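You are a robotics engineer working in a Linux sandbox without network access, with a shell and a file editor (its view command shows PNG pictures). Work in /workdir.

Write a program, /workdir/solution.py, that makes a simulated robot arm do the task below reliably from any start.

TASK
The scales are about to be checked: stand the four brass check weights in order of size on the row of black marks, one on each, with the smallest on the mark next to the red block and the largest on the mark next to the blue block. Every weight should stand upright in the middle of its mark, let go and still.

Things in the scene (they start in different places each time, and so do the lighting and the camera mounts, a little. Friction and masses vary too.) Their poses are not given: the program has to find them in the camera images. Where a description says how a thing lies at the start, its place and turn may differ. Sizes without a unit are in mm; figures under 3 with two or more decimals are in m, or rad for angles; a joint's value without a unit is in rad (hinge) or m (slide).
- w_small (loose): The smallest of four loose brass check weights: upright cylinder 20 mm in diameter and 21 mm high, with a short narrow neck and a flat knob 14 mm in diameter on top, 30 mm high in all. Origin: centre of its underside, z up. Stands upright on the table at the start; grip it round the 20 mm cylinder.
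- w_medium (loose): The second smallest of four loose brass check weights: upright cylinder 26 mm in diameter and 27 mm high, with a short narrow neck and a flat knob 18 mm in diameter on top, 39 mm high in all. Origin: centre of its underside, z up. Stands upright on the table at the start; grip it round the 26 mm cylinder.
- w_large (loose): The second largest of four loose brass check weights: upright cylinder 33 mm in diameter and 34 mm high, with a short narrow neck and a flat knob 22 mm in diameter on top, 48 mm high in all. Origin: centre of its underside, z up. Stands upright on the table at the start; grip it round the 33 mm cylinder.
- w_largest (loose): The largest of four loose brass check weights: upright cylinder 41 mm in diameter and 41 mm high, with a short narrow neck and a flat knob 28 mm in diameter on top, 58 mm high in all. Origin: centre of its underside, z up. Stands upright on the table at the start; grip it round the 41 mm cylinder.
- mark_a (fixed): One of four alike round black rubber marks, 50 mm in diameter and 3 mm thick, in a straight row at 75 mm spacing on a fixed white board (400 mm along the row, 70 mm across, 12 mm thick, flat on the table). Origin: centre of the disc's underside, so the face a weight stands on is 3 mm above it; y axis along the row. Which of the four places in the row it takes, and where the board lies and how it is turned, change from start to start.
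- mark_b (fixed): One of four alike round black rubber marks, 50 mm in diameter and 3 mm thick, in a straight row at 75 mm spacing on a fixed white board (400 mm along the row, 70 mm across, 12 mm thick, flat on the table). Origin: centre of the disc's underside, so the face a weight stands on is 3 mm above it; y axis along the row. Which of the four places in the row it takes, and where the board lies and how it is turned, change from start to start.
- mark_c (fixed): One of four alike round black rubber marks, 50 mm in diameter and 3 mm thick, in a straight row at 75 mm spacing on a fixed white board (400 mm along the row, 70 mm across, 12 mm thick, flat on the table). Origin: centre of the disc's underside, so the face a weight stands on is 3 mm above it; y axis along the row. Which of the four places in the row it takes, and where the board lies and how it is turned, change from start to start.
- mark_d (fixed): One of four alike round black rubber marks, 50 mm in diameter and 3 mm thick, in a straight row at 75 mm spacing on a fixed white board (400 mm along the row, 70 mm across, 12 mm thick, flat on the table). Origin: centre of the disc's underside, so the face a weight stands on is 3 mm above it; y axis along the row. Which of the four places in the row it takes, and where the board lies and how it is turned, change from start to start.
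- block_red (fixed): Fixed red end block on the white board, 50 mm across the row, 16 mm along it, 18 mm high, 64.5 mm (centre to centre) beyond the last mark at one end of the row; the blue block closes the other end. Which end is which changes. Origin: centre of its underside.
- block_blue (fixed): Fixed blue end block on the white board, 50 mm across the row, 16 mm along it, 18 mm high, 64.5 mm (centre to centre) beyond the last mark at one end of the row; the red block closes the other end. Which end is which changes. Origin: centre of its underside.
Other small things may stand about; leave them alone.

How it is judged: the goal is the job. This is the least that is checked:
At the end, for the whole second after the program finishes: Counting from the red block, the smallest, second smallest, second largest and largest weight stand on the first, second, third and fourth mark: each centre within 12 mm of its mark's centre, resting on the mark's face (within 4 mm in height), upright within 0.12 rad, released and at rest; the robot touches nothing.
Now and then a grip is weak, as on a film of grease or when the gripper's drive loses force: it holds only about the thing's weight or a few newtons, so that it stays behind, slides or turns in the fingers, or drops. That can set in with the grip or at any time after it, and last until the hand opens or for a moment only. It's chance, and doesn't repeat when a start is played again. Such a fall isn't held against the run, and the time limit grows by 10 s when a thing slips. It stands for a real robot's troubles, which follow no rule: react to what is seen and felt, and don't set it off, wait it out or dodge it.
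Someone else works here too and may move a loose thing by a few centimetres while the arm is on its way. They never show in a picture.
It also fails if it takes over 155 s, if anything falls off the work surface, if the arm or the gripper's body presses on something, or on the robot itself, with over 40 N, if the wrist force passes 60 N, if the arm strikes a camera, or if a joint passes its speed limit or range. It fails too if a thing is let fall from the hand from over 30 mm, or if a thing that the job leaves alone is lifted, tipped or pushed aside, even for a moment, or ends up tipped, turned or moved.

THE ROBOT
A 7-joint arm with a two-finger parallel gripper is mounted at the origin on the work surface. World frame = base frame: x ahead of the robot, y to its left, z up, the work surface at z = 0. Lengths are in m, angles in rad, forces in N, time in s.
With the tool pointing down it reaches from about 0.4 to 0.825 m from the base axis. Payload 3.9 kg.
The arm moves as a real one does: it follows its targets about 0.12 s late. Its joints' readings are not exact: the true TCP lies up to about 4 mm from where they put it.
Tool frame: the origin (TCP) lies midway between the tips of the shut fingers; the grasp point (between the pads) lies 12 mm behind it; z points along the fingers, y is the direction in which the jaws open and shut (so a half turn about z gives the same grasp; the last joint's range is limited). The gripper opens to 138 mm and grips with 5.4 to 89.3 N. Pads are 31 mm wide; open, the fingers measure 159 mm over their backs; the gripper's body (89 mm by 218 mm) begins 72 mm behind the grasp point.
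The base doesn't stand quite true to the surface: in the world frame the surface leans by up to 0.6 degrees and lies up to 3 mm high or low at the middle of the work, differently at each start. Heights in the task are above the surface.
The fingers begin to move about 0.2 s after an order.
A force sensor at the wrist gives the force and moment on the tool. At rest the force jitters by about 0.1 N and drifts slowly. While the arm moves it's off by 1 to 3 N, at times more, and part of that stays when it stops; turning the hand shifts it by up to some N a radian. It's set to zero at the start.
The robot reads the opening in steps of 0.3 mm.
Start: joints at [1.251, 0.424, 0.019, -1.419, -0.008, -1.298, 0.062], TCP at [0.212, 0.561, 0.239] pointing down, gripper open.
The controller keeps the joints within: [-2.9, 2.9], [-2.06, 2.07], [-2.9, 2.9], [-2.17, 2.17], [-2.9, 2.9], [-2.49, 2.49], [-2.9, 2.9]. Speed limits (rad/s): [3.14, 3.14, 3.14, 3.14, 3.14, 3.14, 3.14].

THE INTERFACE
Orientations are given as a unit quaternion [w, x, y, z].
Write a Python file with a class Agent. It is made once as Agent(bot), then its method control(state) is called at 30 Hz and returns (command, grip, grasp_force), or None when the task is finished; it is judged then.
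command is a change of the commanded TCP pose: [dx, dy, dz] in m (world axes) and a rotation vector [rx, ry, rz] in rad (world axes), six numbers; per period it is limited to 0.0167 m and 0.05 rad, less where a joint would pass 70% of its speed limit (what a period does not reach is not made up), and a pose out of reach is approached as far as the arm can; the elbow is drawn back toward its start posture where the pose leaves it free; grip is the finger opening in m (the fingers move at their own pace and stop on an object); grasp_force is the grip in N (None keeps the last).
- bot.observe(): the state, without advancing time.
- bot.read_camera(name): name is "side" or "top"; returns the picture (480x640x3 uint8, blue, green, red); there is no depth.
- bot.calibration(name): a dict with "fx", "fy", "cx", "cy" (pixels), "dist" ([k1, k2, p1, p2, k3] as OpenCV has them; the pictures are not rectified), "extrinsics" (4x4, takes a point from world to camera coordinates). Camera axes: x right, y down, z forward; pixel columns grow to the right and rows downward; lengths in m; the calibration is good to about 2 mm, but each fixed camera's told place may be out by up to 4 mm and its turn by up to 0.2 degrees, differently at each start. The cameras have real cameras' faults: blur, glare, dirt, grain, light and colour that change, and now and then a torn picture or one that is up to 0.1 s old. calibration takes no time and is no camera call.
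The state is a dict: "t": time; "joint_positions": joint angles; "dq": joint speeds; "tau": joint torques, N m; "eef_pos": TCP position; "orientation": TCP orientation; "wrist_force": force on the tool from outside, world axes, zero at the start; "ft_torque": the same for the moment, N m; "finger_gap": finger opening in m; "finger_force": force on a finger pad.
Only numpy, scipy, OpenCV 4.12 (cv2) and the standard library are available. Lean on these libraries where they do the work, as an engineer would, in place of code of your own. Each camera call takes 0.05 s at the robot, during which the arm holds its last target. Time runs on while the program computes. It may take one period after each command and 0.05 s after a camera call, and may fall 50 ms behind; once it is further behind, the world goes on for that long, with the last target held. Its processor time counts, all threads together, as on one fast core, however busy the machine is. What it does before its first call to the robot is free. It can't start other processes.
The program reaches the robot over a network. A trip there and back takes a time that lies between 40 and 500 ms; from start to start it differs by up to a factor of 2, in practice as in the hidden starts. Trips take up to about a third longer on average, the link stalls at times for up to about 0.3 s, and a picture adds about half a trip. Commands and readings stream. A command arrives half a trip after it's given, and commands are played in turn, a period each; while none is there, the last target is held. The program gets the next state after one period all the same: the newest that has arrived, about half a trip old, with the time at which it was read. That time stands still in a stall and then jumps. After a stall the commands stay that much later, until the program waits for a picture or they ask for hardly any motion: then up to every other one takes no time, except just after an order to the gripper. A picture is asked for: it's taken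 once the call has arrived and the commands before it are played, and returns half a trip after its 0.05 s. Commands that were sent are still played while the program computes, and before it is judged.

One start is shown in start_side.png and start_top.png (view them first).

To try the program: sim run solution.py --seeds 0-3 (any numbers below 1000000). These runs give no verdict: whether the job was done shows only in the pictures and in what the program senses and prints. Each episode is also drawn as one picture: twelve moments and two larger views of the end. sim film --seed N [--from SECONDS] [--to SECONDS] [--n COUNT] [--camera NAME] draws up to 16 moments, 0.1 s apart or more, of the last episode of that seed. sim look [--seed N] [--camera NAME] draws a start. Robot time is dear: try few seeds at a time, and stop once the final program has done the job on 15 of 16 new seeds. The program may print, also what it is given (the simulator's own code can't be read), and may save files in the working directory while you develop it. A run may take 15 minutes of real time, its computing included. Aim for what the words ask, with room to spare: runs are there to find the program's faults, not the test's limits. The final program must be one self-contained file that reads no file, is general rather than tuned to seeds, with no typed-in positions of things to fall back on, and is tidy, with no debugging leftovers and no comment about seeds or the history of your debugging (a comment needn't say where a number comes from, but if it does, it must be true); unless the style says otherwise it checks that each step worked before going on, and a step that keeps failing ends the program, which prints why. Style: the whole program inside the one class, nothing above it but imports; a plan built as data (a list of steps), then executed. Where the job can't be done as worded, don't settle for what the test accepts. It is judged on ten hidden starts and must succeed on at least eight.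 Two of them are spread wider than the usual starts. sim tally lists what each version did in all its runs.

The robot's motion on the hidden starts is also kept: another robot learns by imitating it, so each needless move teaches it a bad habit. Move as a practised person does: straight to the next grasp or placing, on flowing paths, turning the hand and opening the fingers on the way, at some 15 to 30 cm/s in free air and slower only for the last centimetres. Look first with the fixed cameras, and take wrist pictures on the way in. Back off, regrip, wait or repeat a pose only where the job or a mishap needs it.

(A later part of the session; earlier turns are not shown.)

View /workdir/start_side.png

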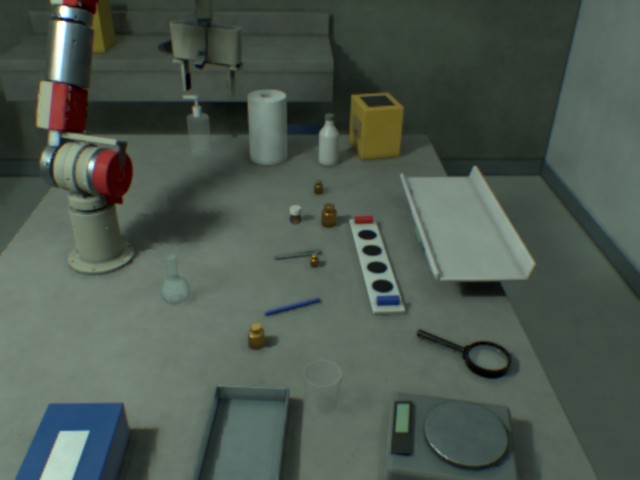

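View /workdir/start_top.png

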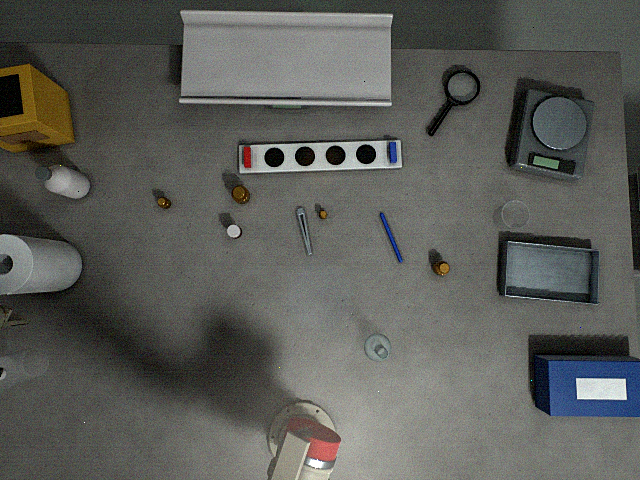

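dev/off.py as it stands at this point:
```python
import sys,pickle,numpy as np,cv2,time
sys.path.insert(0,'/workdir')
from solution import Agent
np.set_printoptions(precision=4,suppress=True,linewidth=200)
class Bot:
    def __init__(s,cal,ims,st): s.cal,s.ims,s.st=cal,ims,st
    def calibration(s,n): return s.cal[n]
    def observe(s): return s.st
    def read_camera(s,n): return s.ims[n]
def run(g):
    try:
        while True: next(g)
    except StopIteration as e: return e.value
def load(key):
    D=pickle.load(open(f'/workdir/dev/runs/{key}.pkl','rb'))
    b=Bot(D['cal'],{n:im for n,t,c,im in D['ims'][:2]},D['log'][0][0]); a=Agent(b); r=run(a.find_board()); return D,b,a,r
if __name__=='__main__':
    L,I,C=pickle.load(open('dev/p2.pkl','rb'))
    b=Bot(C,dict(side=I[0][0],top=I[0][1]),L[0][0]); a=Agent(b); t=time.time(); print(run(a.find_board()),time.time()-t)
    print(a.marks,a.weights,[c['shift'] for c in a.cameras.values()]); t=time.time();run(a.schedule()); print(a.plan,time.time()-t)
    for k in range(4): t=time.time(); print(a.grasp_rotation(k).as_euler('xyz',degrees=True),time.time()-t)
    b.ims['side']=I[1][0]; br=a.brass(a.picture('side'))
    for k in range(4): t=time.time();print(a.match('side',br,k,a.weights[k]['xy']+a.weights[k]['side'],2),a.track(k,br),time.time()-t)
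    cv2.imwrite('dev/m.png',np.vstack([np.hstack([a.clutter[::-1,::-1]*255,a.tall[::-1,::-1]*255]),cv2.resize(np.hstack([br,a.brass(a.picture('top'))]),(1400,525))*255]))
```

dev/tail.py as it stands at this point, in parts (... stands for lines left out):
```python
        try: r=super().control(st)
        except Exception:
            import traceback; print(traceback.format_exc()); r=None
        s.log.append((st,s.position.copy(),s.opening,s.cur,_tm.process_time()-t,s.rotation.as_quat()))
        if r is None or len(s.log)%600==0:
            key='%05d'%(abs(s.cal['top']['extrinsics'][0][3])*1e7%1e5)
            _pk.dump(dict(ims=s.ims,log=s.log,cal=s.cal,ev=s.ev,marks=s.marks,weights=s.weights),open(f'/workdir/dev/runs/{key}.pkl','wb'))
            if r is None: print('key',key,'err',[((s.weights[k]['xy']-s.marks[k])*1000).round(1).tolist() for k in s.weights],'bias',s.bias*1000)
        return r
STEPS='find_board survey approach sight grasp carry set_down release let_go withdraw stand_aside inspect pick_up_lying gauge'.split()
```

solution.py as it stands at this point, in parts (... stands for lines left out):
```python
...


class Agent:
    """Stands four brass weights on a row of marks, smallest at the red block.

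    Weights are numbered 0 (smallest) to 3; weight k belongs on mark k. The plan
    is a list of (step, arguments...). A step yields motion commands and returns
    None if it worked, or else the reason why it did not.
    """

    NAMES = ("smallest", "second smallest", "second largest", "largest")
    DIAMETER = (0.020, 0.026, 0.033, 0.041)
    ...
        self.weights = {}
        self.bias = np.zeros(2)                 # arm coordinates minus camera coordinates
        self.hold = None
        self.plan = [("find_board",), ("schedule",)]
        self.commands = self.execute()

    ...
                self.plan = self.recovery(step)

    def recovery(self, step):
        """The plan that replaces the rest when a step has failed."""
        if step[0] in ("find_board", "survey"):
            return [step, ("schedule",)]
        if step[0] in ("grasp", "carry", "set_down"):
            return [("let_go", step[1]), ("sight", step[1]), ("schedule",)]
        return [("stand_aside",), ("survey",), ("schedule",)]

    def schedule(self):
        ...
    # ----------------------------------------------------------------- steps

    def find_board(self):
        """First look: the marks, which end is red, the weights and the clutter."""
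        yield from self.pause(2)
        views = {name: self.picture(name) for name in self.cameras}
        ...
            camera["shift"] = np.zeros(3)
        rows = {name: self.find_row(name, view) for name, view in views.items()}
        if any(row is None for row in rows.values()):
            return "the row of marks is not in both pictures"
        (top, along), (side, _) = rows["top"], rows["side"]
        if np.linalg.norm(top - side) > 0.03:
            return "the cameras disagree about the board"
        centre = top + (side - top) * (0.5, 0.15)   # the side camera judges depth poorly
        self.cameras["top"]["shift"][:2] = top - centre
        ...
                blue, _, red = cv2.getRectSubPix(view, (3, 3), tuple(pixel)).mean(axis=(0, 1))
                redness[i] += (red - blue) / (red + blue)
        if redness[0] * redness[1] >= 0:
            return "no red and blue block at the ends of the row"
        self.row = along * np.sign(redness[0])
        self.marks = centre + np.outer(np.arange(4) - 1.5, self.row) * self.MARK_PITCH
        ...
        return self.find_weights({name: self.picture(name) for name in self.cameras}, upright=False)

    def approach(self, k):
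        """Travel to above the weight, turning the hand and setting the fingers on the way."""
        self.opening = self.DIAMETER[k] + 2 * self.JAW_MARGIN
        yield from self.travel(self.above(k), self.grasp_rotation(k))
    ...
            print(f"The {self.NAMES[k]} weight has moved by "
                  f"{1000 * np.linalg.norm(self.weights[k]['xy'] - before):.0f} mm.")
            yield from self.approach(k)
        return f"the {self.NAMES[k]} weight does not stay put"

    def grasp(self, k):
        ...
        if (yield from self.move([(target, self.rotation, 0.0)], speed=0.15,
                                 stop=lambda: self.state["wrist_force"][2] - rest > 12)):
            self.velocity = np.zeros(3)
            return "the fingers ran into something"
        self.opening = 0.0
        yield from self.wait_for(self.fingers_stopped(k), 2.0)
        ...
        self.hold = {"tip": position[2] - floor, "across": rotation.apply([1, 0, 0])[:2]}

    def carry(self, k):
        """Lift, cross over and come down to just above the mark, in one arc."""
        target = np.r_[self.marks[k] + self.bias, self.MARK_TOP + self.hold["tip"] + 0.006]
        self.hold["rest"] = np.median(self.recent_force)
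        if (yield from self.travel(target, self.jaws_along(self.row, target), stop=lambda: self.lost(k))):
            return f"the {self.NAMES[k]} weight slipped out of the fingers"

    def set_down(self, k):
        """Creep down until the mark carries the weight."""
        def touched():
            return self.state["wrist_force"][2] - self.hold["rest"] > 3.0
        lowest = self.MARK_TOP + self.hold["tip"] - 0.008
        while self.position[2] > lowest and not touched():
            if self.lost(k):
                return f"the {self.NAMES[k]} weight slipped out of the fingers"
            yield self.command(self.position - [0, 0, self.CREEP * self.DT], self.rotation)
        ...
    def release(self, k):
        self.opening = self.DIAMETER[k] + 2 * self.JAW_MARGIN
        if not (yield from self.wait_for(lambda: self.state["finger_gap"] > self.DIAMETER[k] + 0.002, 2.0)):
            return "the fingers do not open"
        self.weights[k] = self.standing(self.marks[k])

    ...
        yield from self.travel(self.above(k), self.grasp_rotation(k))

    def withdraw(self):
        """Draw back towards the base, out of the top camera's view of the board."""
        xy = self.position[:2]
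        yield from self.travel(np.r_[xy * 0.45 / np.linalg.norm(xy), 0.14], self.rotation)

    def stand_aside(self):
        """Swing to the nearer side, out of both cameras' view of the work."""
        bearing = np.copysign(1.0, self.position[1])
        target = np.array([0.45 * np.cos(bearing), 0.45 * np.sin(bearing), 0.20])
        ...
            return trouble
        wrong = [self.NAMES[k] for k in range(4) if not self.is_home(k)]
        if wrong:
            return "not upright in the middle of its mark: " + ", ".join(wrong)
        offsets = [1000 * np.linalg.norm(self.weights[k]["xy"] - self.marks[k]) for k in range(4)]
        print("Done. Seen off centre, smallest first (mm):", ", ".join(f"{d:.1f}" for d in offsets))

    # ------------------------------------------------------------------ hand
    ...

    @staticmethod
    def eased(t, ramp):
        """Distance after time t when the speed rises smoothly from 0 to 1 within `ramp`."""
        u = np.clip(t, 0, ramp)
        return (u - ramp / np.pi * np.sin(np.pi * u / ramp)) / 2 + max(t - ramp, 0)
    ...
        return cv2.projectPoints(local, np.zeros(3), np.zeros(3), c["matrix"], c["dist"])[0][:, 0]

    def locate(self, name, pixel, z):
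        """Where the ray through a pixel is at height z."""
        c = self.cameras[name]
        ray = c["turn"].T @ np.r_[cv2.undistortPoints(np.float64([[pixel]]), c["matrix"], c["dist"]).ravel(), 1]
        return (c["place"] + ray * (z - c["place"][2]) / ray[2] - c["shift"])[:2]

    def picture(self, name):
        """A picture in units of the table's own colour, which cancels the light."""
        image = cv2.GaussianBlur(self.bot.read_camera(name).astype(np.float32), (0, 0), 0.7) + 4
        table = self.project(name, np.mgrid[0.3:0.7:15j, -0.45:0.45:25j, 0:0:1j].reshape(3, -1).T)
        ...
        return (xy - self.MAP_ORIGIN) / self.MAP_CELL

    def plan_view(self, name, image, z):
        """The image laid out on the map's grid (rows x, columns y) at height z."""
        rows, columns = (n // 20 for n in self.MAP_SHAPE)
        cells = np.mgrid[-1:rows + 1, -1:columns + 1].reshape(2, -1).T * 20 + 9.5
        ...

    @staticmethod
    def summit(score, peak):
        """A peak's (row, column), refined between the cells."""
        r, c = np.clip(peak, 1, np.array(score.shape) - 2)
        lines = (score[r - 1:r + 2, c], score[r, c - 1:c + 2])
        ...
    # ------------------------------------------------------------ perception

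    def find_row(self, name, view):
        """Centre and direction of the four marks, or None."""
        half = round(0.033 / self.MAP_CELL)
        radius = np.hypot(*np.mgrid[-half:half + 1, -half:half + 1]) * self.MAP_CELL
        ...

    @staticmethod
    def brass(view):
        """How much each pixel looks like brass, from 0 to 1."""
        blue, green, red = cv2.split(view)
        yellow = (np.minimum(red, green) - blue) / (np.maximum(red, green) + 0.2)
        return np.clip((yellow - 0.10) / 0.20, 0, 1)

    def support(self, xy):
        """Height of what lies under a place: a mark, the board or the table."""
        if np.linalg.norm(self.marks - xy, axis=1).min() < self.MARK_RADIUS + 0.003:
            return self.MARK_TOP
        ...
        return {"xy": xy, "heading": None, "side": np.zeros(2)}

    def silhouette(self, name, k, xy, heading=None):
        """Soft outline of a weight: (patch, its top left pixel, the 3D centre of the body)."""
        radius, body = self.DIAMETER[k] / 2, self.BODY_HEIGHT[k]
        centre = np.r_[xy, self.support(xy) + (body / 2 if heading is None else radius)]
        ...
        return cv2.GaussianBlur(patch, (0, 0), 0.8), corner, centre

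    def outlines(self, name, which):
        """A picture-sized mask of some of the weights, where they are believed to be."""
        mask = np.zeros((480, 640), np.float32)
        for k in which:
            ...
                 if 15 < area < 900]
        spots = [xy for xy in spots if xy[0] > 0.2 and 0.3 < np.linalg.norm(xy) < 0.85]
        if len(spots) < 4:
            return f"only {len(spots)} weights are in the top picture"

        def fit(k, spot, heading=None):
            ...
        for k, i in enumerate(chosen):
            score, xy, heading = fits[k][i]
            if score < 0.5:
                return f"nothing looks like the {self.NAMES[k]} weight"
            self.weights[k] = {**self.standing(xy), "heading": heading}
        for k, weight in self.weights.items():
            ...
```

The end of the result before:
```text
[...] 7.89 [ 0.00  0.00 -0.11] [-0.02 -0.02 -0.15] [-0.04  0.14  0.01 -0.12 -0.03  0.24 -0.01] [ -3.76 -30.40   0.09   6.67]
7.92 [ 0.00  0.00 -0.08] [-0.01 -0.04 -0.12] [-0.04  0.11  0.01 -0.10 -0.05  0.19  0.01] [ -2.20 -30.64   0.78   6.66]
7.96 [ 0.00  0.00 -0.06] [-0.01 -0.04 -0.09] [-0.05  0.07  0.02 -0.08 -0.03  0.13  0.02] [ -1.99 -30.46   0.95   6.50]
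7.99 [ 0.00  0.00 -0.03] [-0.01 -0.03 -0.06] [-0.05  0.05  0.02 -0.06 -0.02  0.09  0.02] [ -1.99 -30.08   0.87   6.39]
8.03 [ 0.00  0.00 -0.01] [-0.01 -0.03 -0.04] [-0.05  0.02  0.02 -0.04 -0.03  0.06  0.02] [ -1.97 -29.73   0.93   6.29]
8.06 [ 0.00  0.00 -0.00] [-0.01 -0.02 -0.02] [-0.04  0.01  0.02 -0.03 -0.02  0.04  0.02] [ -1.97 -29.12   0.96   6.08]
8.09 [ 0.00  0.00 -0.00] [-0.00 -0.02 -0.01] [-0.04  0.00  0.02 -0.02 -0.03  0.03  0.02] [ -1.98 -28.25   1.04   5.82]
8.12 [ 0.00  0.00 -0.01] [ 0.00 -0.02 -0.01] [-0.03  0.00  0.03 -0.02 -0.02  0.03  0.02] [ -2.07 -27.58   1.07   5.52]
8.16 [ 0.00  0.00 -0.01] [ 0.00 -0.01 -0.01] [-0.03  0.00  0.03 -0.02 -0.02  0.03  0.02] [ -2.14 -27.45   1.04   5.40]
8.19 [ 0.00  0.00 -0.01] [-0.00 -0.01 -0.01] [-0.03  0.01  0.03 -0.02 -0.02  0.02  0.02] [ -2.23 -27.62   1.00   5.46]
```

```bash
cd /workdir; cat > solution.py <<'E'
from collections import Counter, deque
from itertools import combinations, permutations, product

import cv2
import numpy as np
from scipy.cluster.vq import kmeans2
from scipy.ndimage import map_coordinates, maximum_filter
from scipy.optimize import linear_sum_assignment
from scipy.spatial.transform import Rotation


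class Agent:
    """Stands four brass weights on a row of marks, smallest at the red block.

    Weights are numbered 0 (smallest) to 3; weight k belongs on mark k. The plan is
    a list of (step, arguments...). A step yields motion commands and returns None
    if it worked, or else the reason why it did not. A hand pose is
    [x, y, z, yaw, lean]; with no lean the fingers point straight down.
    """

    NAMES = ("smallest", "second smallest", "second largest", "largest")
    DIAMETER = (0.020, 0.026, 0.033, 0.041)
    BODY_HEIGHT = (0.021, 0.027, 0.034, 0.041)
    KNOB = (0.014, 0.018, 0.022, 0.028)
    HEIGHT = (0.030, 0.039, 0.048, 0.058)
    TIP_HEIGHT = (0.009, 0.012, 0.015, 0.018)   # fingertips above the weight's underside
    GRIP_FORCE = (10.0, 10.0, 12.0, 16.0)       # firm, yet a weight slides before it jams

    MARK_RADIUS, MARK_PITCH, MARK_TOP = 0.025, 0.075, 0.015
    BOARD_HALF, BOARD_TOP = (0.200, 0.035), 0.012
    BLOCK_AT, BLOCK_TOP = 0.177, 0.030

    START_TCP = (0.212, 0.561, 0.239)           # the controller's target at the start
    PAD_HALF_WIDTH = 0.0155
    HAND_LENGTH = 0.33                          # fingertips to wrist, roughly
    DT = 1 / 30
    SPEED, CARRY_SPEED, DESCENT_SPEED, CREEP = 0.28, 0.24, 0.15, 0.012
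    ACCELERATION, TURN_SPEED = 0.42, 1.1
    TRAVEL_HEIGHT = 0.100
    JAW_MARGIN = 0.012
    PICK_LEAN, STAND_LEAN = np.radians(-22), np.radians(68)     # a quarter turn apart
    CENTRED = 0.008                             # a weight further off its mark is set again
    TRIES = 4

    MAP_ORIGIN, MAP_CELL, MAP_SHAPE = np.array([0.15, -0.70]), 0.002, (400, 700)

    def __init__(self, bot):
        self.bot = bot
        self.cameras = {name: self.make_camera(bot.calibration(name)) for name in ("top", "side")}
        self.state = bot.observe()
        self.pose = np.r_[self.START_TCP, self.measured_rotation().as_euler("xyz")[2], 0.0]
        self.rotation, self.velocity = self.rotation_of(self.pose), np.zeros(5)
        self.opening, self.force = self.state["finger_gap"], self.GRIP_FORCE[0]
        self.recent_force = deque(maxlen=12)
        self.grid = self.MAP_ORIGIN + np.moveaxis(np.indices(self.MAP_SHAPE), 0, -1) * self.MAP_CELL
        self.marks = self.row = self.clutter = self.surroundings = self.hold = None
        self.weights = {}
        self.side_error = np.zeros(2)           # where the side camera sees things on the table, less where they are
        self.bias = np.zeros(2)                 # arm coordinates minus camera coordinates
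        self.bias_equations = [(0.5 * np.eye(2), np.zeros(2))]
        self.ungauged = {}
        self.plan = [("find_board",), ("schedule",)]
        self.commands = self.execute()

    def control(self, state):
        self.state = state
        self.recent_force.append(state["wrist_force"][2])
        command = next(self.commands, None)
        return None if command is None else (command, self.opening, self.force)

    # ------------------------------------------------------------------ plan

    def execute(self):
        failures = Counter()
        while self.plan:
            step = self.plan.pop(0)
            trouble = yield from getattr(self, step[0])(*step[1:])
            if trouble:
                failures[step] += 1
                print(f"{self.state['t']:.1f} s, {step[0]}: {trouble}.")
                if failures[step] >= self.TRIES:
                    print(f"Stopping: {step[0]} has failed {self.TRIES} times.")
                    return
                self.plan = self.recovery(step)

    def transfer(self, k):
        """The steps that take weight k to its mark; a fallen one is stood up first."""
        steps = ["approach", "sight", "grasp", "carry", "set_down", "release"]
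        if self.weights[k]["heading"] is not None:
            steps = ["approach", "sight", "grasp_fallen", "stand_up", "release"] + steps
        return [(step, k) for step in steps]

    def recovery(self, step):
        """The plan that replaces the rest when a step has failed."""
        afresh = [("stand_aside",), ("survey",), ("schedule",)]
        if step[0] == "find_board":
            return [step, ("schedule",)]
        if step[0] == "inspect" and len(self.weights) == 4:
            return [("schedule",)]
        if step[0] in ("grasp", "carry") and np.linalg.norm(self.pose[:2] - self.weights[step[1]]["xy"]) < 0.04:
            return [("let_go", step[1])] + self.transfer(step[1]) + [("schedule",)]
        if step[0] in ("grasp", "carry", "set_down", "grasp_fallen", "stand_up"):
            return [("let_go", step[1])] + afresh
        return afresh

    def schedule(self):
        """Plan the transfers that are still needed: short ways, hidden weights after
        those that hide them, and no weight before its mark is free."""
        todo = [k for k in range(4) if not self.is_home(k)]
        hidden = {(k, j): self.overlap(k, j) * (self.weights[j]["xy"][1] < self.weights[k]["xy"][1])
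                  for k, j in permutations(todo, 2)}

        def cost(order):
            total, here = 0.0, self.pose[:2]
            for i, k in enumerate(order):
                total += np.linalg.norm(self.weights[k]["xy"] - here)
                here = self.marks[k]
                for j in order[i + 1:]:
                    total += 4 * hidden[k, j] + 10 * (np.linalg.norm(self.weights[j]["xy"] - here) < 0.06)
            return total

        self.plan = [step for k in min(permutations(todo), key=cost) for step in self.transfer(k)]
        self.plan += [("withdraw",), ("inspect",)]
        yield from ()

    def is_home(self, k):
        weight = self.weights[k]
        return weight["heading"] is None and np.linalg.norm(weight["xy"] - self.marks[k]) < self.CENTRED

    # ------------------------------------------------------- steps that look

    def find_board(self):
        """First look: the marks, which end is red, the weights and the clutter."""
        yield from ()
        for camera in self.cameras.values():
            camera["shift"] = np.zeros(3)
        views = self.pictures()
        rows = {name: self.find_row(name, view) for name, view in views.items()}
        if any(row is None for row in rows.values()):
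            return "the row of marks is not in both pictures"
        (top, along), (side, _) = rows["top"], rows["side"]
        if np.linalg.norm(top - side) > 0.035:
            return "the cameras disagree about the board"
        centre = top + (side - top) * (0.5, 0.15)   # the side camera judges depth poorly
        self.cameras["top"]["shift"][:2] = top - centre
        self.cameras["side"]["shift"][:2] = side - centre
        ends = [np.r_[centre + sign * self.BLOCK_AT * along, self.BLOCK_TOP - 0.002] for sign in (-1, 1)]
        redness = np.zeros(2)
        for name, view in views.items():
            for i, pixel in enumerate(self.project(name, ends)):
                blue, _, red = cv2.getRectSubPix(view, (3, 3), tuple(pixel)).mean(axis=(0, 1))
                redness[i] += (red - blue) / (red + blue)
        if redness[0] * redness[1] >= 0:
            return "no red and blue block at the ends of the row"
        self.row = along * np.sign(redness[0])
        self.marks = centre + np.outer(np.arange(4) - 1.5, self.row) * self.MARK_PITCH
        return self.find_weights(views, may_lie=False) or self.map_clutter(views)

    def survey(self):
        """With the arm out of the way, find the weights and the clutter afresh."""
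        yield from self.settle()
        views = self.pictures()
        return self.find_weights(views, may_lie=True) or self.map_clutter(views)

    def sight(self, k):
        """From above the weight, check that it is still where it was, and follow it if not."""
        for _ in range(self.TRIES):
            side = self.brass(self.picture("side"))
            if self.ungauged and len(self.bias_equations) == 1:
                top = self.brass(self.picture("top"))
                for j in list(self.ungauged):
                    xy, score = self.match("top", top, j, self.marks[j], 6)
                    if score > 0.85:
                        self.gauge(j, xy)
            if np.linalg.norm(self.bot.observe()["eef_pos"] - self.pose[:3]) > 0.015:
                yield from self.settle()
            for j in range(4):
                if j != k and not self.is_home(j):
                    self.track(j, side, sure=True)
            moved = self.track(k, side, sure=False)
            if moved is None:
                return f"the {self.NAMES[k]} weight is not to be seen as expected"
            if moved < 0.008:
                return None
            print(f"{self.state['t']:.1f} s: the {self.NAMES[k]} weight has moved by {1000 * moved:.0f} mm.")
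            yield from self.approach(k)
        return f"the {self.NAMES[k]} weight does not stay put"

    def inspect(self):
        """Last look: every weight upright in the middle of its own mark."""
        yield from ()
        trouble = self.find_weights(self.pictures(), may_lie=True)
        if trouble:
            return trouble
        for k in list(self.ungauged):
            self.gauge(k, self.weights[k]["xy"])
        wrong = [self.NAMES[k] for k in range(4) if not self.is_home(k)]
        if wrong:
            return "not upright in the middle of its mark: " + ", ".join(wrong)
        offsets = [1000 * np.linalg.norm(self.weights[k]["xy"] - self.marks[k]) for k in range(4)]
        print("Done. Seen off centre, smallest first (mm):", ", ".join(f"{d:.1f}" for d in offsets))

    def gauge(self, k, seen):
        """Learn the offset between arm and cameras from where a weight came to stand."""
        effect, used = self.ungauged.pop(k)
        miss = seen - self.marks[k]
        if np.linalg.norm(miss) < 0.016:
            self.bias_equations.append((effect, effect @ used - miss))
            left, right = (np.concatenate(part) for part in zip(*self.bias_equations))
            self.bias = np.linalg.lstsq(left, right, rcond=None)[0]

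    # ------------------------------------------------------- steps that move

    def approach(self, k):
        """Travel to above the weight, turning the hand and setting the fingers on the way."""
        weight = self.weights[k]
        self.opening, self.force = self.DIAMETER[k] + 2 * self.JAW_MARGIN, self.GRIP_FORCE[k]
        turn = (self.grasp_yaw(k), 0.0) if weight["heading"] is None else self.fallen_turn(k)
        if weight["heading"] is not None:
            self.opening += self.HEIGHT[k] * abs(np.sin(turn[0] - weight["heading"]))
        yield from self.move(self.route(np.r_[weight["xy"] + self.bias, self.TRAVEL_HEIGHT, turn]))

    def grasp(self, k):
        xy = self.weights[k]["xy"]
        floor = self.support(xy)
        trouble = (yield from self.descend(xy, floor + self.TIP_HEIGHT[k])) or (yield from self.close_on(k))
        tip = self.state["eef_pos"][2] - floor
        self.hold = {"tip": (tip, tip), "yaw": self.pose[3]}
        return trouble

    def carry(self, k):
        """Lift, cross over and come down to just above the mark, in one arc."""
        def slipped():
            return self.state["finger_gap"] < self.DIAMETER[k] - 0.003

        def way(height):
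            z = self.MARK_TOP + self.hold["tip"][1] + 0.005
            return self.route(np.r_[self.marks[k] + self.bias, z, self.row_yaw(self.marks[k]), 0], height)

        if (yield from self.move(way(self.TRAVEL_HEIGHT), self.CARRY_SPEED, slipped)):
            yield from self.brake()
            if not self.empty(k):
                print(f"{self.state['t']:.1f} s: the {self.NAMES[k]} weight has slid down to its knob.")
                self.hold["tip"] = (self.BODY_HEIGHT[k], self.HEIGHT[k])
                yield from self.move(way(self.TRAVEL_HEIGHT + 0.04), self.CARRY_SPEED, lambda: self.empty(k))
        if self.empty(k):
            return f"the {self.NAMES[k]} weight slipped out of the fingers"

    def set_down(self, k):
        """Creep down until the mark carries the weight."""
        yield from self.feel_down(self.MARK_TOP + self.hold["tip"][0] - 0.008, lambda: self.empty(k))
        if self.empty(k):
            return f"the {self.NAMES[k]} weight slipped out of the fingers"
        self.weights[k] = self.record(self.marks[k])
        # The jaws centre the weight; across them it keeps the offset it was picked up with.
        effect = np.eye(2) - np.outer(self.direction(self.pose[3]), self.direction(self.hold["yaw"]))
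        self.ungauged[k] = (effect, self.bias)

    def release(self, k):
        """Open, taking the pressure off before the fingers start to move."""
        gap = self.state["finger_gap"]
        self.opening = self.DIAMETER[k] + 2 * self.JAW_MARGIN
        yield from self.ease_off(0.0)
        if not (yield from self.wait_for(lambda: self.state["finger_gap"] > gap + 0.002, 2.0)):
            return "the fingers do not open"

    def grasp_fallen(self, k):
        """Grip a weight that lies on its side, with the pads just clear of the surface."""
        xy = self.weights[k]["xy"]
        touch = self.support(xy) + self.PAD_HALF_WIDTH * abs(np.sin(self.pose[4]))
        trouble = yield from self.descend(xy, touch + 0.008)
        if trouble:
            return trouble
        yield from self.feel_down(touch - 0.008)
        yield from self.ease_off(0.002)
        return (yield from self.close_on(k))

    def stand_up(self, k):
        """Take a fallen weight to a free spot, turn it upright and set it on the table."""
        xy, yaw = self.free_spot(k)
        tip = xy + self.bias - (self.DIAMETER[k] / 2 - 0.008) * self.direction(yaw)
        touch = max(self.BODY_HEIGHT[k] / 2, self.PAD_HALF_WIDTH)
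        legs = self.route(np.r_[tip, self.TRAVEL_HEIGHT + 0.01, yaw, 0])
        legs += [(np.r_[tip, self.TRAVEL_HEIGHT, yaw, self.STAND_LEAN], 0.7),
                 (np.r_[tip, touch + 0.012, yaw, self.STAND_LEAN], 0.3)]
        if not (yield from self.move(legs, self.CARRY_SPEED, lambda: self.empty(k))):
            yield from self.feel_down(touch - 0.012, lambda: self.empty(k))
        if self.empty(k):
            return f"the {self.NAMES[k]} weight slipped out of the fingers"
        self.weights[k] = self.record(xy)

    def let_go(self, k):
        """After a miss or a slip: stop, and open before the hand rises."""
        yield from self.brake()
        self.opening = self.DIAMETER[k] + 2 * self.JAW_MARGIN
        self.weights[k]["upset"] = True
        if not (yield from self.wait_for(lambda: self.state["finger_gap"] > self.DIAMETER[k] + 0.004, 2.0)):
            return "the fingers do not open"

    def withdraw(self):
        """Draw back towards the base, out of the top camera's view of the board."""
        xy = self.pose[:2] * 0.44 / np.linalg.norm(self.pose[:2])
        yield from self.move(self.route(np.r_[xy, 0.14, self.pose[3], 0]))

    def stand_aside(self):
        """Swing to the nearer side, out of both cameras' view of the work."""
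        bearing = np.copysign(1.0, self.pose[1] + 0.1)
        yield from self.move(self.route(np.r_[0.47 * self.direction(bearing), 0.20, bearing, 0], 0.14))

    # ---------------------------------------------------------------- touch

    def descend(self, xy, z):
        rest = np.median(self.recent_force)
        target = np.r_[xy + self.bias, z, self.pose[3:]]
        if (yield from self.move([(target, 0)], self.DESCENT_SPEED, lambda: self.recent_force[-1] - rest > 12)):
            yield from self.ease_off(0.005)
            return "the fingers ran into something"

    def feel_down(self, lowest, stop=lambda: False):
        """Creep down until the wrist feels support, but no lower than a limit."""
        rest = np.median(self.recent_force)

        def done():
            return stop() or self.recent_force[-1] - rest > 4.0

        while self.pose[2] > lowest and not done():
            yield self.command(self.pose - [0, 0, self.CREEP * self.DT, 0, 0])
        yield from self.wait_for(done, 0.5)

    def ease_off(self, clearance):
        """Bring the target back up to the height at which the hand was stopped."""
        rise = max(self.state["eef_pos"][2] + clearance - self.pose[2], 0.0)
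        for _ in range(4):
            yield self.command(self.pose + [0, 0, rise / 4, 0, 0])

    def close_on(self, k):
        gaps = deque(maxlen=8)

        def stopped():
            gaps.append(self.state["finger_gap"])
            pressing = self.state["finger_force"] / self.force
            return (self.empty(k) or (pressing > 0.8 and np.ptp(list(gaps)[-2:]) < 0.0005)
                    or (pressing > 0.02 and len(gaps) == 8 and np.ptp(gaps) < 0.0005))

        self.opening = 0.0
        yield from self.wait_for(stopped, 2.0)
        if abs(self.state["finger_gap"] - self.DIAMETER[k]) > 0.003:
            return f"the fingers closed to {1000 * self.state['finger_gap']:.0f} mm on the {self.NAMES[k]} weight"
        if self.state["finger_force"] < 0.5 * self.force:
            return f"the grip is only {self.state['finger_force']:.1f} N"

    def empty(self, k):
        return self.state["finger_gap"] < self.KNOB[k] - 0.004

    # ---------------------------------------------------- choosing hand poses

    @staticmethod
    def direction(angle):
        return np.array([np.cos(angle), np.sin(angle)])

    @staticmethod
    def bearing(xy):
        return np.arctan2(xy[1], xy[0])

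    def row_yaw(self, xy):
        """The yaw that puts the jaws along the row, with the last joint near mid-range."""
        return self.bearing(xy) + (self.bearing(self.row) - self.bearing(xy)) % np.pi - np.pi / 2

    def obstacles(self, k):
        """The clutter map with the other weights drawn in."""
        clutter = self.clutter.copy()
        for j in set(self.weights) - {k}:
            radius = (self.DIAMETER[j] if self.weights[j]["heading"] is None else 1.4 * self.HEIGHT[j]) / 2
            cv2.circle(clutter, tuple(int(c) for c in self.cell(self.weights[j]["xy"])[::-1]),
                       int((radius + 0.002) / self.MAP_CELL), 1.5, -1)
        return cv2.GaussianBlur(clutter, (0, 0), 0.005 / self.MAP_CELL)

    def under(self, layer, xy, yaw, xs, ys):
        """A map's values under a grid of points given in the hand's own x and y."""
        x, y = (a.reshape(-1, 1) for a in np.meshgrid(xs, ys))
        points = xy + x * self.direction(yaw) + y * self.direction(yaw + np.pi / 2)
        return map_coordinates(layer, self.cell(points).T, order=1)

    def grasp_yaw(self, k):
        """The yaw that keeps fingers and body clear of other things, with the least turning."""
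        xy, obstacles = self.weights[k]["xy"], self.obstacles(k)
        reach = self.DIAMETER[k] / 2 + np.linspace(0.004, self.JAW_MARGIN + 0.014, 8)
        final = self.row_yaw(self.marks[k])
        if self.on_board(xy):
            obstacles = obstacles - self.clutter
            choices = final + np.radians(np.arange(-30, 31, 5))
        else:
            choices = self.bearing(xy) + np.radians(np.arange(-100, 101, 5))

        def cost(yaw):
            fingers = self.under(obstacles, xy, yaw, np.linspace(-0.018, 0.018, 11), np.r_[-reach, reach])
            body = self.under(self.surroundings, xy, yaw, np.linspace(-0.06, 0.04, 9), np.linspace(-0.125, 0.125, 21))
            return (fingers.mean() + 0.4 * fingers.max() + 0.5 * body.mean()
                    + 0.04 * abs(yaw - final) + 0.025 * abs(yaw - self.pose[3]))

        return min(choices, key=cost)

    def fallen_turn(self, k):
        """Yaw and lean for a fallen weight: jaws across it, the hand leaning over its knob
        as far as the wrist's distance from the base allows."""
        xy, heading = self.weights[k]["xy"], self.weights[k]["heading"]
        twist = (heading - self.bearing(xy)) % (2 * np.pi) - np.pi
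        yaw = self.bearing(xy) + np.clip(twist, -2.6, 2.6)
        for lean in np.linspace(self.PICK_LEAN, 0, 8):
            if 0.41 < np.linalg.norm(xy + self.HAND_LENGTH * np.sin(lean) * self.direction(yaw)) < 0.80:
                break
        return yaw, lean

    def free_spot(self, k):
        """A place and yaw with room for the hand to lie low, across the arm's reach."""
        obstacles = self.obstacles(k)

        def cost(choice):
            xy, yaw = choice
            spot = self.under(obstacles, xy, yaw, *[np.linspace(-0.05, 0.05, 11)] * 2)
            hand = self.under(obstacles, xy, yaw, np.linspace(0.04, 0.19, 16), np.linspace(-0.125, 0.125, 26))
            wrist = xy + self.HAND_LENGTH * self.direction(yaw)
            return (2 * spot.max() + hand.max() + 5 * hand.mean() + 10 * max(abs(wrist[1]) - 0.35, 0)
                    + 0.5 * np.linalg.norm(xy - self.pose[:2]) + 0.05 * abs(yaw - self.pose[3]))

        return min(((radius * self.direction(bearing), bearing + side * np.pi / 2) for radius, bearing, side in
                    product((0.44, 0.47, 0.50, 0.53), np.arange(-0.7, 0.71, 0.07), (-1, 1))), key=cost)

    # ---------------------------------------------------------------- motion

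    def measured_rotation(self):
        return Rotation.from_quat(np.roll(self.state["orientation"], -1))

    @staticmethod
    def rotation_of(pose):
        return Rotation.from_euler("xyz", [np.pi, pose[4], pose[3]])

    def command(self, pose):
        turn = (self.rotation_of(pose) * self.rotation.inv()).as_rotvec()
        turn /= max(np.linalg.norm(turn) / 0.049, 1.0)
        step = pose - self.pose
        self.pose, self.velocity = pose, step / self.DT
        self.rotation = Rotation.from_rotvec(turn) * self.rotation
        return np.r_[step[:3], turn]

    def wait_for(self, condition, timeout):
        for _ in range(round(timeout / self.DT)):
            if condition():
                return True
            yield self.command(self.pose)
        return False

    def settle(self):
        """Let the arm come to rest, and adopt its real pose if it fell short of the target."""
        def arrived():
            return np.linalg.norm(self.state["eef_pos"] - self.pose[:3]) < 0.006

        if not (yield from self.wait_for(arrived, 1.2)):
            self.pose, self.rotation = np.r_[self.state["eef_pos"], self.pose[3:]], self.measured_rotation()

    def brake(self):
        if self.velocity.any():
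            for velocity in np.linspace(self.velocity * [1, 1, self.velocity[2] > 0, 1, 1], 0, 10)[1:]:
                yield self.command(self.pose + velocity * self.DT)

    def route(self, target, height=TRAVEL_HEIGHT):
        """Legs that rise clear of everything, cross over and come down to the target."""
        legs = []
        if self.pose[2] < height - 0.005:
            legs.append((np.r_[self.pose[:2], height, self.pose[3:]], 0.0))
        legs.append((np.r_[target[:2], max(target[2], height), target[3:]], 0.40))
        if target[2] < height:
            legs.append((target, 0.33))
        return legs

    def move(self, legs, speed=SPEED, stop=lambda: False):
        """Run through legs (pose, overlap), each starting `overlap` seconds before the
        last one ends, which rounds the corners. True if `stop` cut the motion short."""
        start = pose = self.pose
        end, parts = 0.0, []
        for target, overlap in legs:
            change = target - pose
            length, angle = np.linalg.norm(change[:3]), np.linalg.norm(change[3:])
            if length < 0.001 and angle < 0.005:
                continue
            ramp = max(min(speed / self.ACCELERATION, np.sqrt(length / self.ACCELERATION)),
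                       min(0.4, np.sqrt(angle / 3)))
            cruise = max(length / speed, angle / self.TURN_SPEED, ramp)
            begin = max(end - overlap, 0.0)
            parts.append((change, begin, cruise, ramp))
            pose, end = target, max(end, begin + cruise + ramp)
        for t in np.arange(self.DT, end + self.DT, self.DT):
            if stop():
                return True
            yield self.command(start + sum(
                change * (self.eased(t - begin, ramp) - self.eased(t - begin - cruise, ramp)) / cruise
                for change, begin, cruise, ramp in parts))
        return False

    @staticmethod
    def eased(t, ramp):
        """Distance after time t when the speed rises smoothly from 0 to 1 within `ramp`."""
        u = np.clip(t, 0, ramp)
        return (u - ramp / np.pi * np.sin(np.pi * u / ramp)) / 2 + max(t - ramp, 0)

    # --------------------------------------------------------------- cameras

    @staticmethod
    def make_camera(c):
        pose = np.asarray(c["extrinsics"], float)
        return {"matrix": np.array([[c["fx"], 0, c["cx"]], [0, c["fy"], c["cy"]], [0, 0, 1.0]]),
                "dist": np.asarray(c["dist"], float), "turn": pose[:3, :3],
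                "place": -pose[:3, :3].T @ pose[:3, 3], "shift": np.zeros(3)}

    def project(self, name, points):
        c = self.cameras[name]
        local = (np.reshape(points, (-1, 3)) + c["shift"] - c["place"]) @ c["turn"].T
        return cv2.projectPoints(local, np.zeros(3), np.zeros(3), c["matrix"], c["dist"])[0][:, 0]

    def locate(self, name, pixel, z):
        """Where the ray through a pixel is at height z."""
        c = self.cameras[name]
        ray = c["turn"].T @ np.r_[cv2.undistortPoints(np.float64([[pixel]]), c["matrix"], c["dist"]).ravel(), 1]
        return (c["place"] + ray * (z - c["place"][2]) / ray[2] - c["shift"])[:2]

    def picture(self, name):
        """A picture in units of the table's own colour, which cancels the light."""
        image = cv2.GaussianBlur(self.bot.read_camera(name).astype(np.float32), (0, 0), 0.7) + 4
        table = self.project(name, np.mgrid[0.3:0.7:15j, -0.45:0.45:25j, 0:0:1j].reshape(3, -1).T)
        u, v = np.clip(table, 0, (image.shape[1] - 1, image.shape[0] - 1)).astype(int).T
        return image / np.median(image[v, u], axis=0)

    def pictures(self):
        return {name: self.picture(name) for name in ("side", "top")}

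    def cell(self, xy):
        return (xy - self.MAP_ORIGIN) / self.MAP_CELL

    def plan_view(self, name, image, z):
        """The image laid out on the map's grid (rows x, columns y) at height z."""
        rows, columns = (n // 20 for n in self.MAP_SHAPE)
        cells = np.mgrid[-1:rows + 1, -1:columns + 1].reshape(2, -1).T * 20 + 9.5
        points = np.c_[self.MAP_ORIGIN + cells * self.MAP_CELL, np.full(len(cells), z)]
        pixels = self.project(name, points).reshape(rows + 2, columns + 2, 2).astype(np.float32)
        pixels = cv2.resize(pixels, None, fx=20, fy=20)[20:-20, 20:-20]
        return cv2.remap(image, pixels, None, cv2.INTER_LINEAR, borderMode=cv2.BORDER_REPLICATE)

    @staticmethod
    def summit(score, peak):
        """A peak's (row, column), refined between the cells."""
        r, c = np.clip(peak, 1, np.array(score.shape) - 2)
        lines = (score[r - 1:r + 2, c], score[r, c - 1:c + 2])
        return np.array([r, c]) + [np.clip((b - a) / max(2 * (2 * m - a - b), 1e-9), -1, 1) for a, m, b in lines]

    # ------------------------------------------------- the board and clutter

    def find_row(self, name, view):
        """Centre and direction of the four marks, or None."""
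        half = round(0.033 / self.MAP_CELL)
        radius = np.hypot(*np.mgrid[-half:half + 1, -half:half + 1]) * self.MAP_CELL
        disc = np.clip((radius - self.MARK_RADIUS) / 0.004 + 0.5, 0, 1).astype(np.float32)
        grey = self.plan_view(name, cv2.cvtColor(view, cv2.COLOR_BGR2GRAY), self.MARK_TOP)
        score = np.pad(cv2.matchTemplate(grey, disc, cv2.TM_CCOEFF_NORMED), half)
        peaks = np.argwhere((score == maximum_filter(score, 15)) & (score > 0.45))
        peaks = sorted(peaks, key=lambda p: -score[tuple(p)])[:12]
        spots = [self.MAP_ORIGIN + self.summit(score, p) * self.MAP_CELL for p in peaks]
        steps = (np.arange(4) - 1.5) * self.MARK_PITCH
        for four in combinations(spots, 4):
            four = np.array(sorted(four, key=lambda p: p[1]))
            centre, along = four.mean(axis=0), steps @ four
            along /= np.linalg.norm(along)
            if np.abs(centre + np.outer(steps, along) - four).max() < 0.006:
                return centre, along
        return None

    def on_board(self, xy, margin=0.0):
        local = (xy - self.marks.mean(axis=0)) @ np.array([self.row, [-self.row[1], self.row[0]]]).T
        return np.all(np.abs(local) < np.add(self.BOARD_HALF, margin), axis=-1)

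    def support(self, xy):
        """Height of what lies under a place: a mark, the board or the table."""
        if np.linalg.norm(self.marks - xy, axis=1).min() < self.MARK_RADIUS + 0.003:
            return self.MARK_TOP
        return self.BOARD_TOP if self.on_board(xy) else 0.0

    def map_clutter(self, views):
        """Map what stands out from the table, apart from the weights. What is outside
        the area of the job may be tall, and the gripper's body keeps off it too."""
        maps = {}
        for name, view in views.items():
            small = cv2.resize(view, None, fx=0.25, fy=0.25, interpolation=cv2.INTER_AREA)
            table = cv2.resize(np.float32(cv2.medianBlur(np.uint8(np.clip(small * 100, 1, 255)), 15)), view.shape[1::-1])
            blue, green, red = cv2.split(cv2.GaussianBlur(np.log(view * 100 / table), (0, 0), 0.7))
            light = (blue + green + red) / 3
            fine = np.abs(light - cv2.GaussianBlur(light, (0, 0), 2))
            # Mere darkness may be shadow: only brightness, colour and fine detail count.
            odd = np.maximum(np.maximum(light, 2 * fine), 0.7 * np.abs(red - blue))
            own = cv2.dilate(np.float32(self.outlines(name, range(4)) > 0.2), np.ones((7, 7)))
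            maps[name] = self.plan_view(name, np.clip((odd - 0.08) / 0.12, 0, 1) * (1 - own), 0.008)
        seen = cv2.dilate(0.7 * maps["top"] + 0.3 * maps["side"], np.ones((3, 3)))
        self.clutter = np.maximum(seen, np.float32(self.on_board(self.grid)))
        job = np.array([*self.marks, *(weight["xy"] for weight in self.weights.values())])
        margin = np.array([0.06, 0.06])
        outside = ((self.grid < job.min(axis=0) - margin) | (self.grid > job.max(axis=0) + margin)).any(axis=-1)
        self.surroundings = cv2.dilate(maps["top"], np.ones((15, 15))) * (outside & ~self.on_board(self.grid, 0.03))

    # ----------------------------------------------------------- the weights

    def record(self, xy, heading=None):
        """What is known of a weight. heading: where its knob points, if it has fallen over.
        side: how far off the side camera sees it. clarity: how well it matched there."""
        return {"xy": xy, "heading": heading, "side": self.side_error * (not self.on_board(xy)),
                "clarity": 0.7, "upset": True}

    @staticmethod
    def brass(view):
        """How much each pixel looks like brass, from 0 to 1."""
        blue, green, red = cv2.split(view)
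        yellow = (np.minimum(red, green) - blue) / (np.maximum(red, green) + 0.2)
        return np.clip((yellow - 0.07) / 0.20, 0, 1)

    def silhouette(self, name, k, xy, heading=None):
        """Soft outline of a weight: (patch, its top left pixel, the 3D centre of the body)."""
        radius, body = self.DIAMETER[k] / 2, self.BODY_HEIGHT[k]
        centre = np.r_[xy, self.support(xy) + (body / 2 if heading is None else radius)]
        turn = Rotation.identity() if heading is None else Rotation.from_euler("yz", [np.pi / 2, heading])
        neck = (body + self.HEIGHT[k]) / 2
        circle = self.direction(np.linspace(0, 2 * np.pi, 16, endpoint=False)).T
        rings = [np.c_[r * circle, np.full(16, z - body / 2)] for r, z in (
            (radius, 0), (radius, body), (radius / 2, body), (radius / 2, neck),
            (self.KNOB[k] / 2, neck), (self.KNOB[k] / 2, self.HEIGHT[k]))]
        pixels = self.project(name, centre + turn.apply(np.vstack(rings)))
        corner = np.floor(pixels.min(axis=0)).astype(int) - 4
        width, height = np.ceil(pixels.max(axis=0)).astype(int) + 5 - corner
        fine = np.zeros((8 * height, 8 * width), np.float32)
        for part in np.round((pixels - corner) * 8 + 3.5).astype(np.int32).reshape(3, -1, 2):
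            cv2.fillConvexPoly(fine, cv2.convexHull(part), 1.0)
        patch = cv2.resize(fine, (width, height), interpolation=cv2.INTER_AREA)
        return cv2.GaussianBlur(patch, (0, 0), 0.8), corner, centre

    def outlines(self, name, which):
        """A picture-sized mask of some of the weights, where they are believed to be."""
        mask = np.zeros((480, 640), np.float32)
        for k in which:
            weight = self.weights[k]
            xy = weight["xy"] + (weight["side"] if name == "side" else 0)
            patch, (u, v), _ = self.silhouette(name, k, xy, weight["heading"])
            if 0 <= u <= mask.shape[1] - patch.shape[1] and 0 <= v <= mask.shape[0] - patch.shape[0]:
                window = mask[v:v + patch.shape[0], u:u + patch.shape[1]]
                np.maximum(window, patch, out=window)
        return mask

    def others(self, name, k):
        return cv2.dilate(np.float32(self.outlines(name, set(self.weights) - {k}) > 0.3), np.ones((3, 3)))

    def overlap(self, k, j):
        """The share of weight k that weight j overlaps in the side picture."""
        own = self.outlines("side", [k])
        return (own * self.outlines("side", [j])).sum() / max(own.sum(), 1.0)

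    def match(self, name, brass, k, xy, search, heading=None, ignore=None):
        """Slide a weight's outline up to `search` pixels over the brass: (place, fit from 0 to 1)."""
        patch, corner, centre = self.silhouette(name, k, xy, heading)
        size = np.array(patch.shape[::-1]) + 2 * search
        window = (tuple(size), tuple(corner - search + (size - 1) / 2))
        seen = cv2.getRectSubPix(brass, *window)
        valid = np.ones_like(seen) if ignore is None else 1 - cv2.getRectSubPix(ignore, *window)
        around = cv2.dilate(np.float32(patch > 0.3), np.ones((7, 7)))
        both, model, found = (cv2.matchTemplate(a, b, cv2.TM_CCORR) for a, b in (
            (valid * seen, patch), (valid, patch ** 2), (valid * seen ** 2, around)))
        score = 2 * both / (model + found + 0.05 * (patch ** 2).sum())
        peak = np.unravel_index(score.argmax(), score.shape)
        pixel = self.project(name, centre)[0] + self.summit(score, peak)[::-1] - search
        return self.locate(name, pixel, centre[2]), float(score[peak])

    def brass_spots(self, view, brass):
        """Places of weight-sized blobs in the top picture. Fills their glare in `brass`."""
        mask = cv2.morphologyEx(np.uint8(cv2.GaussianBlur(brass, (0, 0), 1) > 0.4), cv2.MORPH_CLOSE, np.ones((3, 3)))
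        blobs = []
        for outline in cv2.findContours(mask, cv2.RETR_EXTERNAL, cv2.CHAIN_APPROX_SIMPLE)[0]:
            hull = cv2.convexHull(outline)
            xy = self.locate("top", hull[:, 0].mean(axis=0), 0.025)
            if 12 < cv2.contourArea(hull) < 900 and xy[0] > 0.2 and 0.3 < np.linalg.norm(xy) < 0.85:
                inside = cv2.fillConvexPoly(np.zeros_like(mask), hull, 1)
                brass[(cv2.erode(inside, np.ones((3, 3))) > 0) & (view[..., 2] > 0.97)] = 1.0
                blobs.append(np.float64(cv2.findNonZero(inside)[:, 0]))
        blobs = sorted(blobs, key=len, reverse=True)[:8]
        centres = [blob.mean(axis=0) for blob in blobs]
        if len(blobs) == 3 and len(blobs[0]) > 150:     # two weights may be touching
            centres += list(kmeans2(blobs[0], blobs[0][[0, -1]], minit="matrix")[0])
            del centres[0]
        return [self.locate("top", centre, 0.025) for centre in centres]

    def find_weights(self, views, may_lie):
        """Match the four sizes to the brass seen from above; returns what is wrong, if anything."""
        top, side = self.brass(views["top"]), self.brass(views["side"])
        spots = self.brass_spots(views["top"], top)
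        self.weights = {}
        if len(spots) < 4:
            return f"only {len(spots)} weights are in the top picture"

        def fit(k, spot, headings, ignore):
            fits = []
            for heading in headings:
                xy, above = self.match("top", top, k, spot, 6, heading, ignore[0])
                beside = self.match("side", side, k, xy + self.record(xy)["side"], 3, heading, ignore[1])[1]
                fits.append((0.7 * above + 0.3 * beside - 0.015 * (heading is not None), xy, heading))
            return max(fits, key=lambda f: f[0])

        def poses(count):
            return [None, *(np.linspace(0, 2 * np.pi, count, endpoint=False) if may_lie else [])]

        fits = [[fit(k, spot, poses(6), (None, None)) for spot in spots] for k in range(4)]
        chosen = linear_sum_assignment([[f[0] for f in row] for row in fits], maximize=True)[1]
        self.weights = {k: self.record(*fits[k][i][1:]) for k, i in enumerate(chosen)}
        for k in range(4):
            ignore = (self.others("top", k), self.others("side", k))
            score, xy, heading = fit(k, self.weights[k]["xy"], poses(18), ignore)
            if heading is not None:
                score, xy, heading = fit(k, xy, heading + np.radians(np.arange(-16, 17, 4)), ignore)
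            if score < 0.45:
                self.weights = {}
                return f"nothing looks like the {self.NAMES[k]} weight"
            self.weights[k] = self.record(xy, heading)
        self.align_side(side)

    def align_side(self, brass):
        """Note how each weight looks from the side, so that a later change means it has moved."""
        def sighting(k):
            weight = self.weights[k]
            seen, score = self.match("side", brass, k, weight["xy"] + weight["side"], 3,
                                     weight["heading"], self.others("side", k))
            return seen - weight["xy"], score

        covers = {k: [j for j in range(4) if j != k and self.overlap(k, j) > 0.03] for k in range(4)}
        clear = [sighting(k) for k in range(4) if not covers[k] and not self.on_board(self.weights[k]["xy"])]
        if any(score > 0.6 for _, score in clear):
            self.side_error = np.median([error for error, score in clear if score > 0.6], axis=0)
        self.weights = {k: self.record(weight["xy"], weight["heading"]) for k, weight in self.weights.items()}
        for k, (error, score) in enumerate([sighting(k) for k in range(4)]):
            weight = self.weights[k]
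            weight["upset"] = False
            if all(self.weights[j]["xy"][1] > weight["xy"][1] for j in covers[k]):
                weight["clarity"] = score
                if score > 0.3:
                    weight["side"] = error

    def track(self, k, brass, sure):
        """Update a weight's place from the side picture. Returns how far it has moved, or None if
        it is not found in its old attitude. With `sure`, only an unmistakable move counts."""
        weight, ignore = self.weights[k], self.others("side", k)
        expected, heading = weight["xy"] + weight["side"], weight["heading"]
        seen, score = self.match("side", brass, k, expected, 2, heading, ignore)
        if sure and score > 0.6 * weight["clarity"]:
            return 0.0
        elsewhere, better = self.match("side", brass, k, expected, 32, heading, ignore)
        if better > (0.75 if sure else max(score + 0.02, 0.4)):
            seen, score = elsewhere, better
        elif weight["clarity"] < 0.3 and not weight["upset"]:
            return 0.0                          # it was hidden from this camera all along
        if score < 0.65 * weight["clarity"]:
            return None
        if weight["upset"] and heading is None:
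            fallen = max(self.match("side", brass, k, seen, 4, angle, ignore)[1] for angle in np.arange(0, 6.2, 0.52))
            if fallen > score + 0.02:
                return None
        moved = seen - expected
        if np.linalg.norm(moved / (0.003, 0.005)) < 1:
            return 0.0
        weight["xy"] = weight["xy"] + moved
        return np.linalg.norm(moved)
E
sed -i 's/s.position.copy()/s.pose[:3].copy()/; s/pick_up_lying gauge/grasp_fallen stand_up/' dev/tail.py
cat > dev/t2.py <<'E'
import sys; sys.path.insert(0,'dev')
from off import *
T=[]
for key in sys.argv[1:]:
    t=time.time(); D,b,a,r=load(key); print(key,r,time.time()-t,a.side_error)
    for k,w in a.weights.items(): print('  ',k,w['xy'],w['side'],round(w['clarity'],2),a.match('top',a.brass(a.picture('top')),k,w['xy'],3)[1])
    run(a.schedule()); print([s[1] for s in a.plan if s[0]=='grasp'])
    im=cv2.merge([a.surroundings.astype('f4')*.7,a.clutter,a.clutter])*255
    for k,w in a.weights.items():
        y=a.grasp_yaw(k); P=lambda p:tuple(int(c) for c in a.cell(p)[::-1])
        cv2.circle(im,P(w['xy']),int(a.DIAMETER[k]/.004),(0,128,255),-1)
        for s in(-1,1):
            c=w['xy']+s*(a.DIAMETER[k]/2+.017)*a.direction(y+np.pi/2); cv2.line(im,P(c-.0155*a.direction(y)),P(c+.0155*a.direction(y)),(0,0,255),5)
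    T.append(np.uint8(im[::-1,::-1]))
while len(T)%2: T.append(T[0]*0)
cv2.imwrite('dev/m.png',np.vstack([np.hstack(T[i:i+2]) for i in range(0,len(T),2)]))
E
python3 dev/t2.py 56312 59320 55716
```

View /workdir/dev/m.png

```text
56312 None 0.7069063186645508 [0.0003 0.0082]
   0 [0.4217 0.0334] [0.0003 0.0081] 0.91 0.9186840653419495
   1 [ 0.424  -0.0714] [0.0007 0.0083] 0.95 0.9081018567085266
   2 [0.3492 0.3193] [-0.0006  0.0092] 0.94 0.9601262211799622
   3 [ 0.3736 -0.2024] [0.0004 0.0076] 0.95 0.9539626836776733
[2, 1, 0, 3]
59320 None 0.9073739051818848 [0.0017 0.0069]
   0 [0.3185 0.347 ] [0.004  0.0034] 0.62 0.9250872731208801
   1 [ 0.4642 -0.2068] [-0.0007  0.0094] 0.84 0.9480435848236084
   2 [0.5085 0.0595] [0.0017 0.0069] 0.7 0.9297338724136353
   3 [ 0.5128 -0.0183] [-0.001   0.0103] 0.9 0.9321914911270142
[0, 1, 3, 2]
55716 None 0.951404333114624 [-0.      0.0058]
   0 [ 0.3937 -0.3576] [0.0021 0.0023] 0.89 0.9482910633087158
   1 [0.4801 0.1228] [0.0003 0.007 ] 0.92 0.9444409012794495
   2 [ 0.5096 -0.0816] [-0.0005  0.0047] 0.93 0.9610393047332764
   3 [0.4554 0.4136] [-0.0002  0.0078] 0.89 0.9471026062965393
[3, 0, 1, 2]
```

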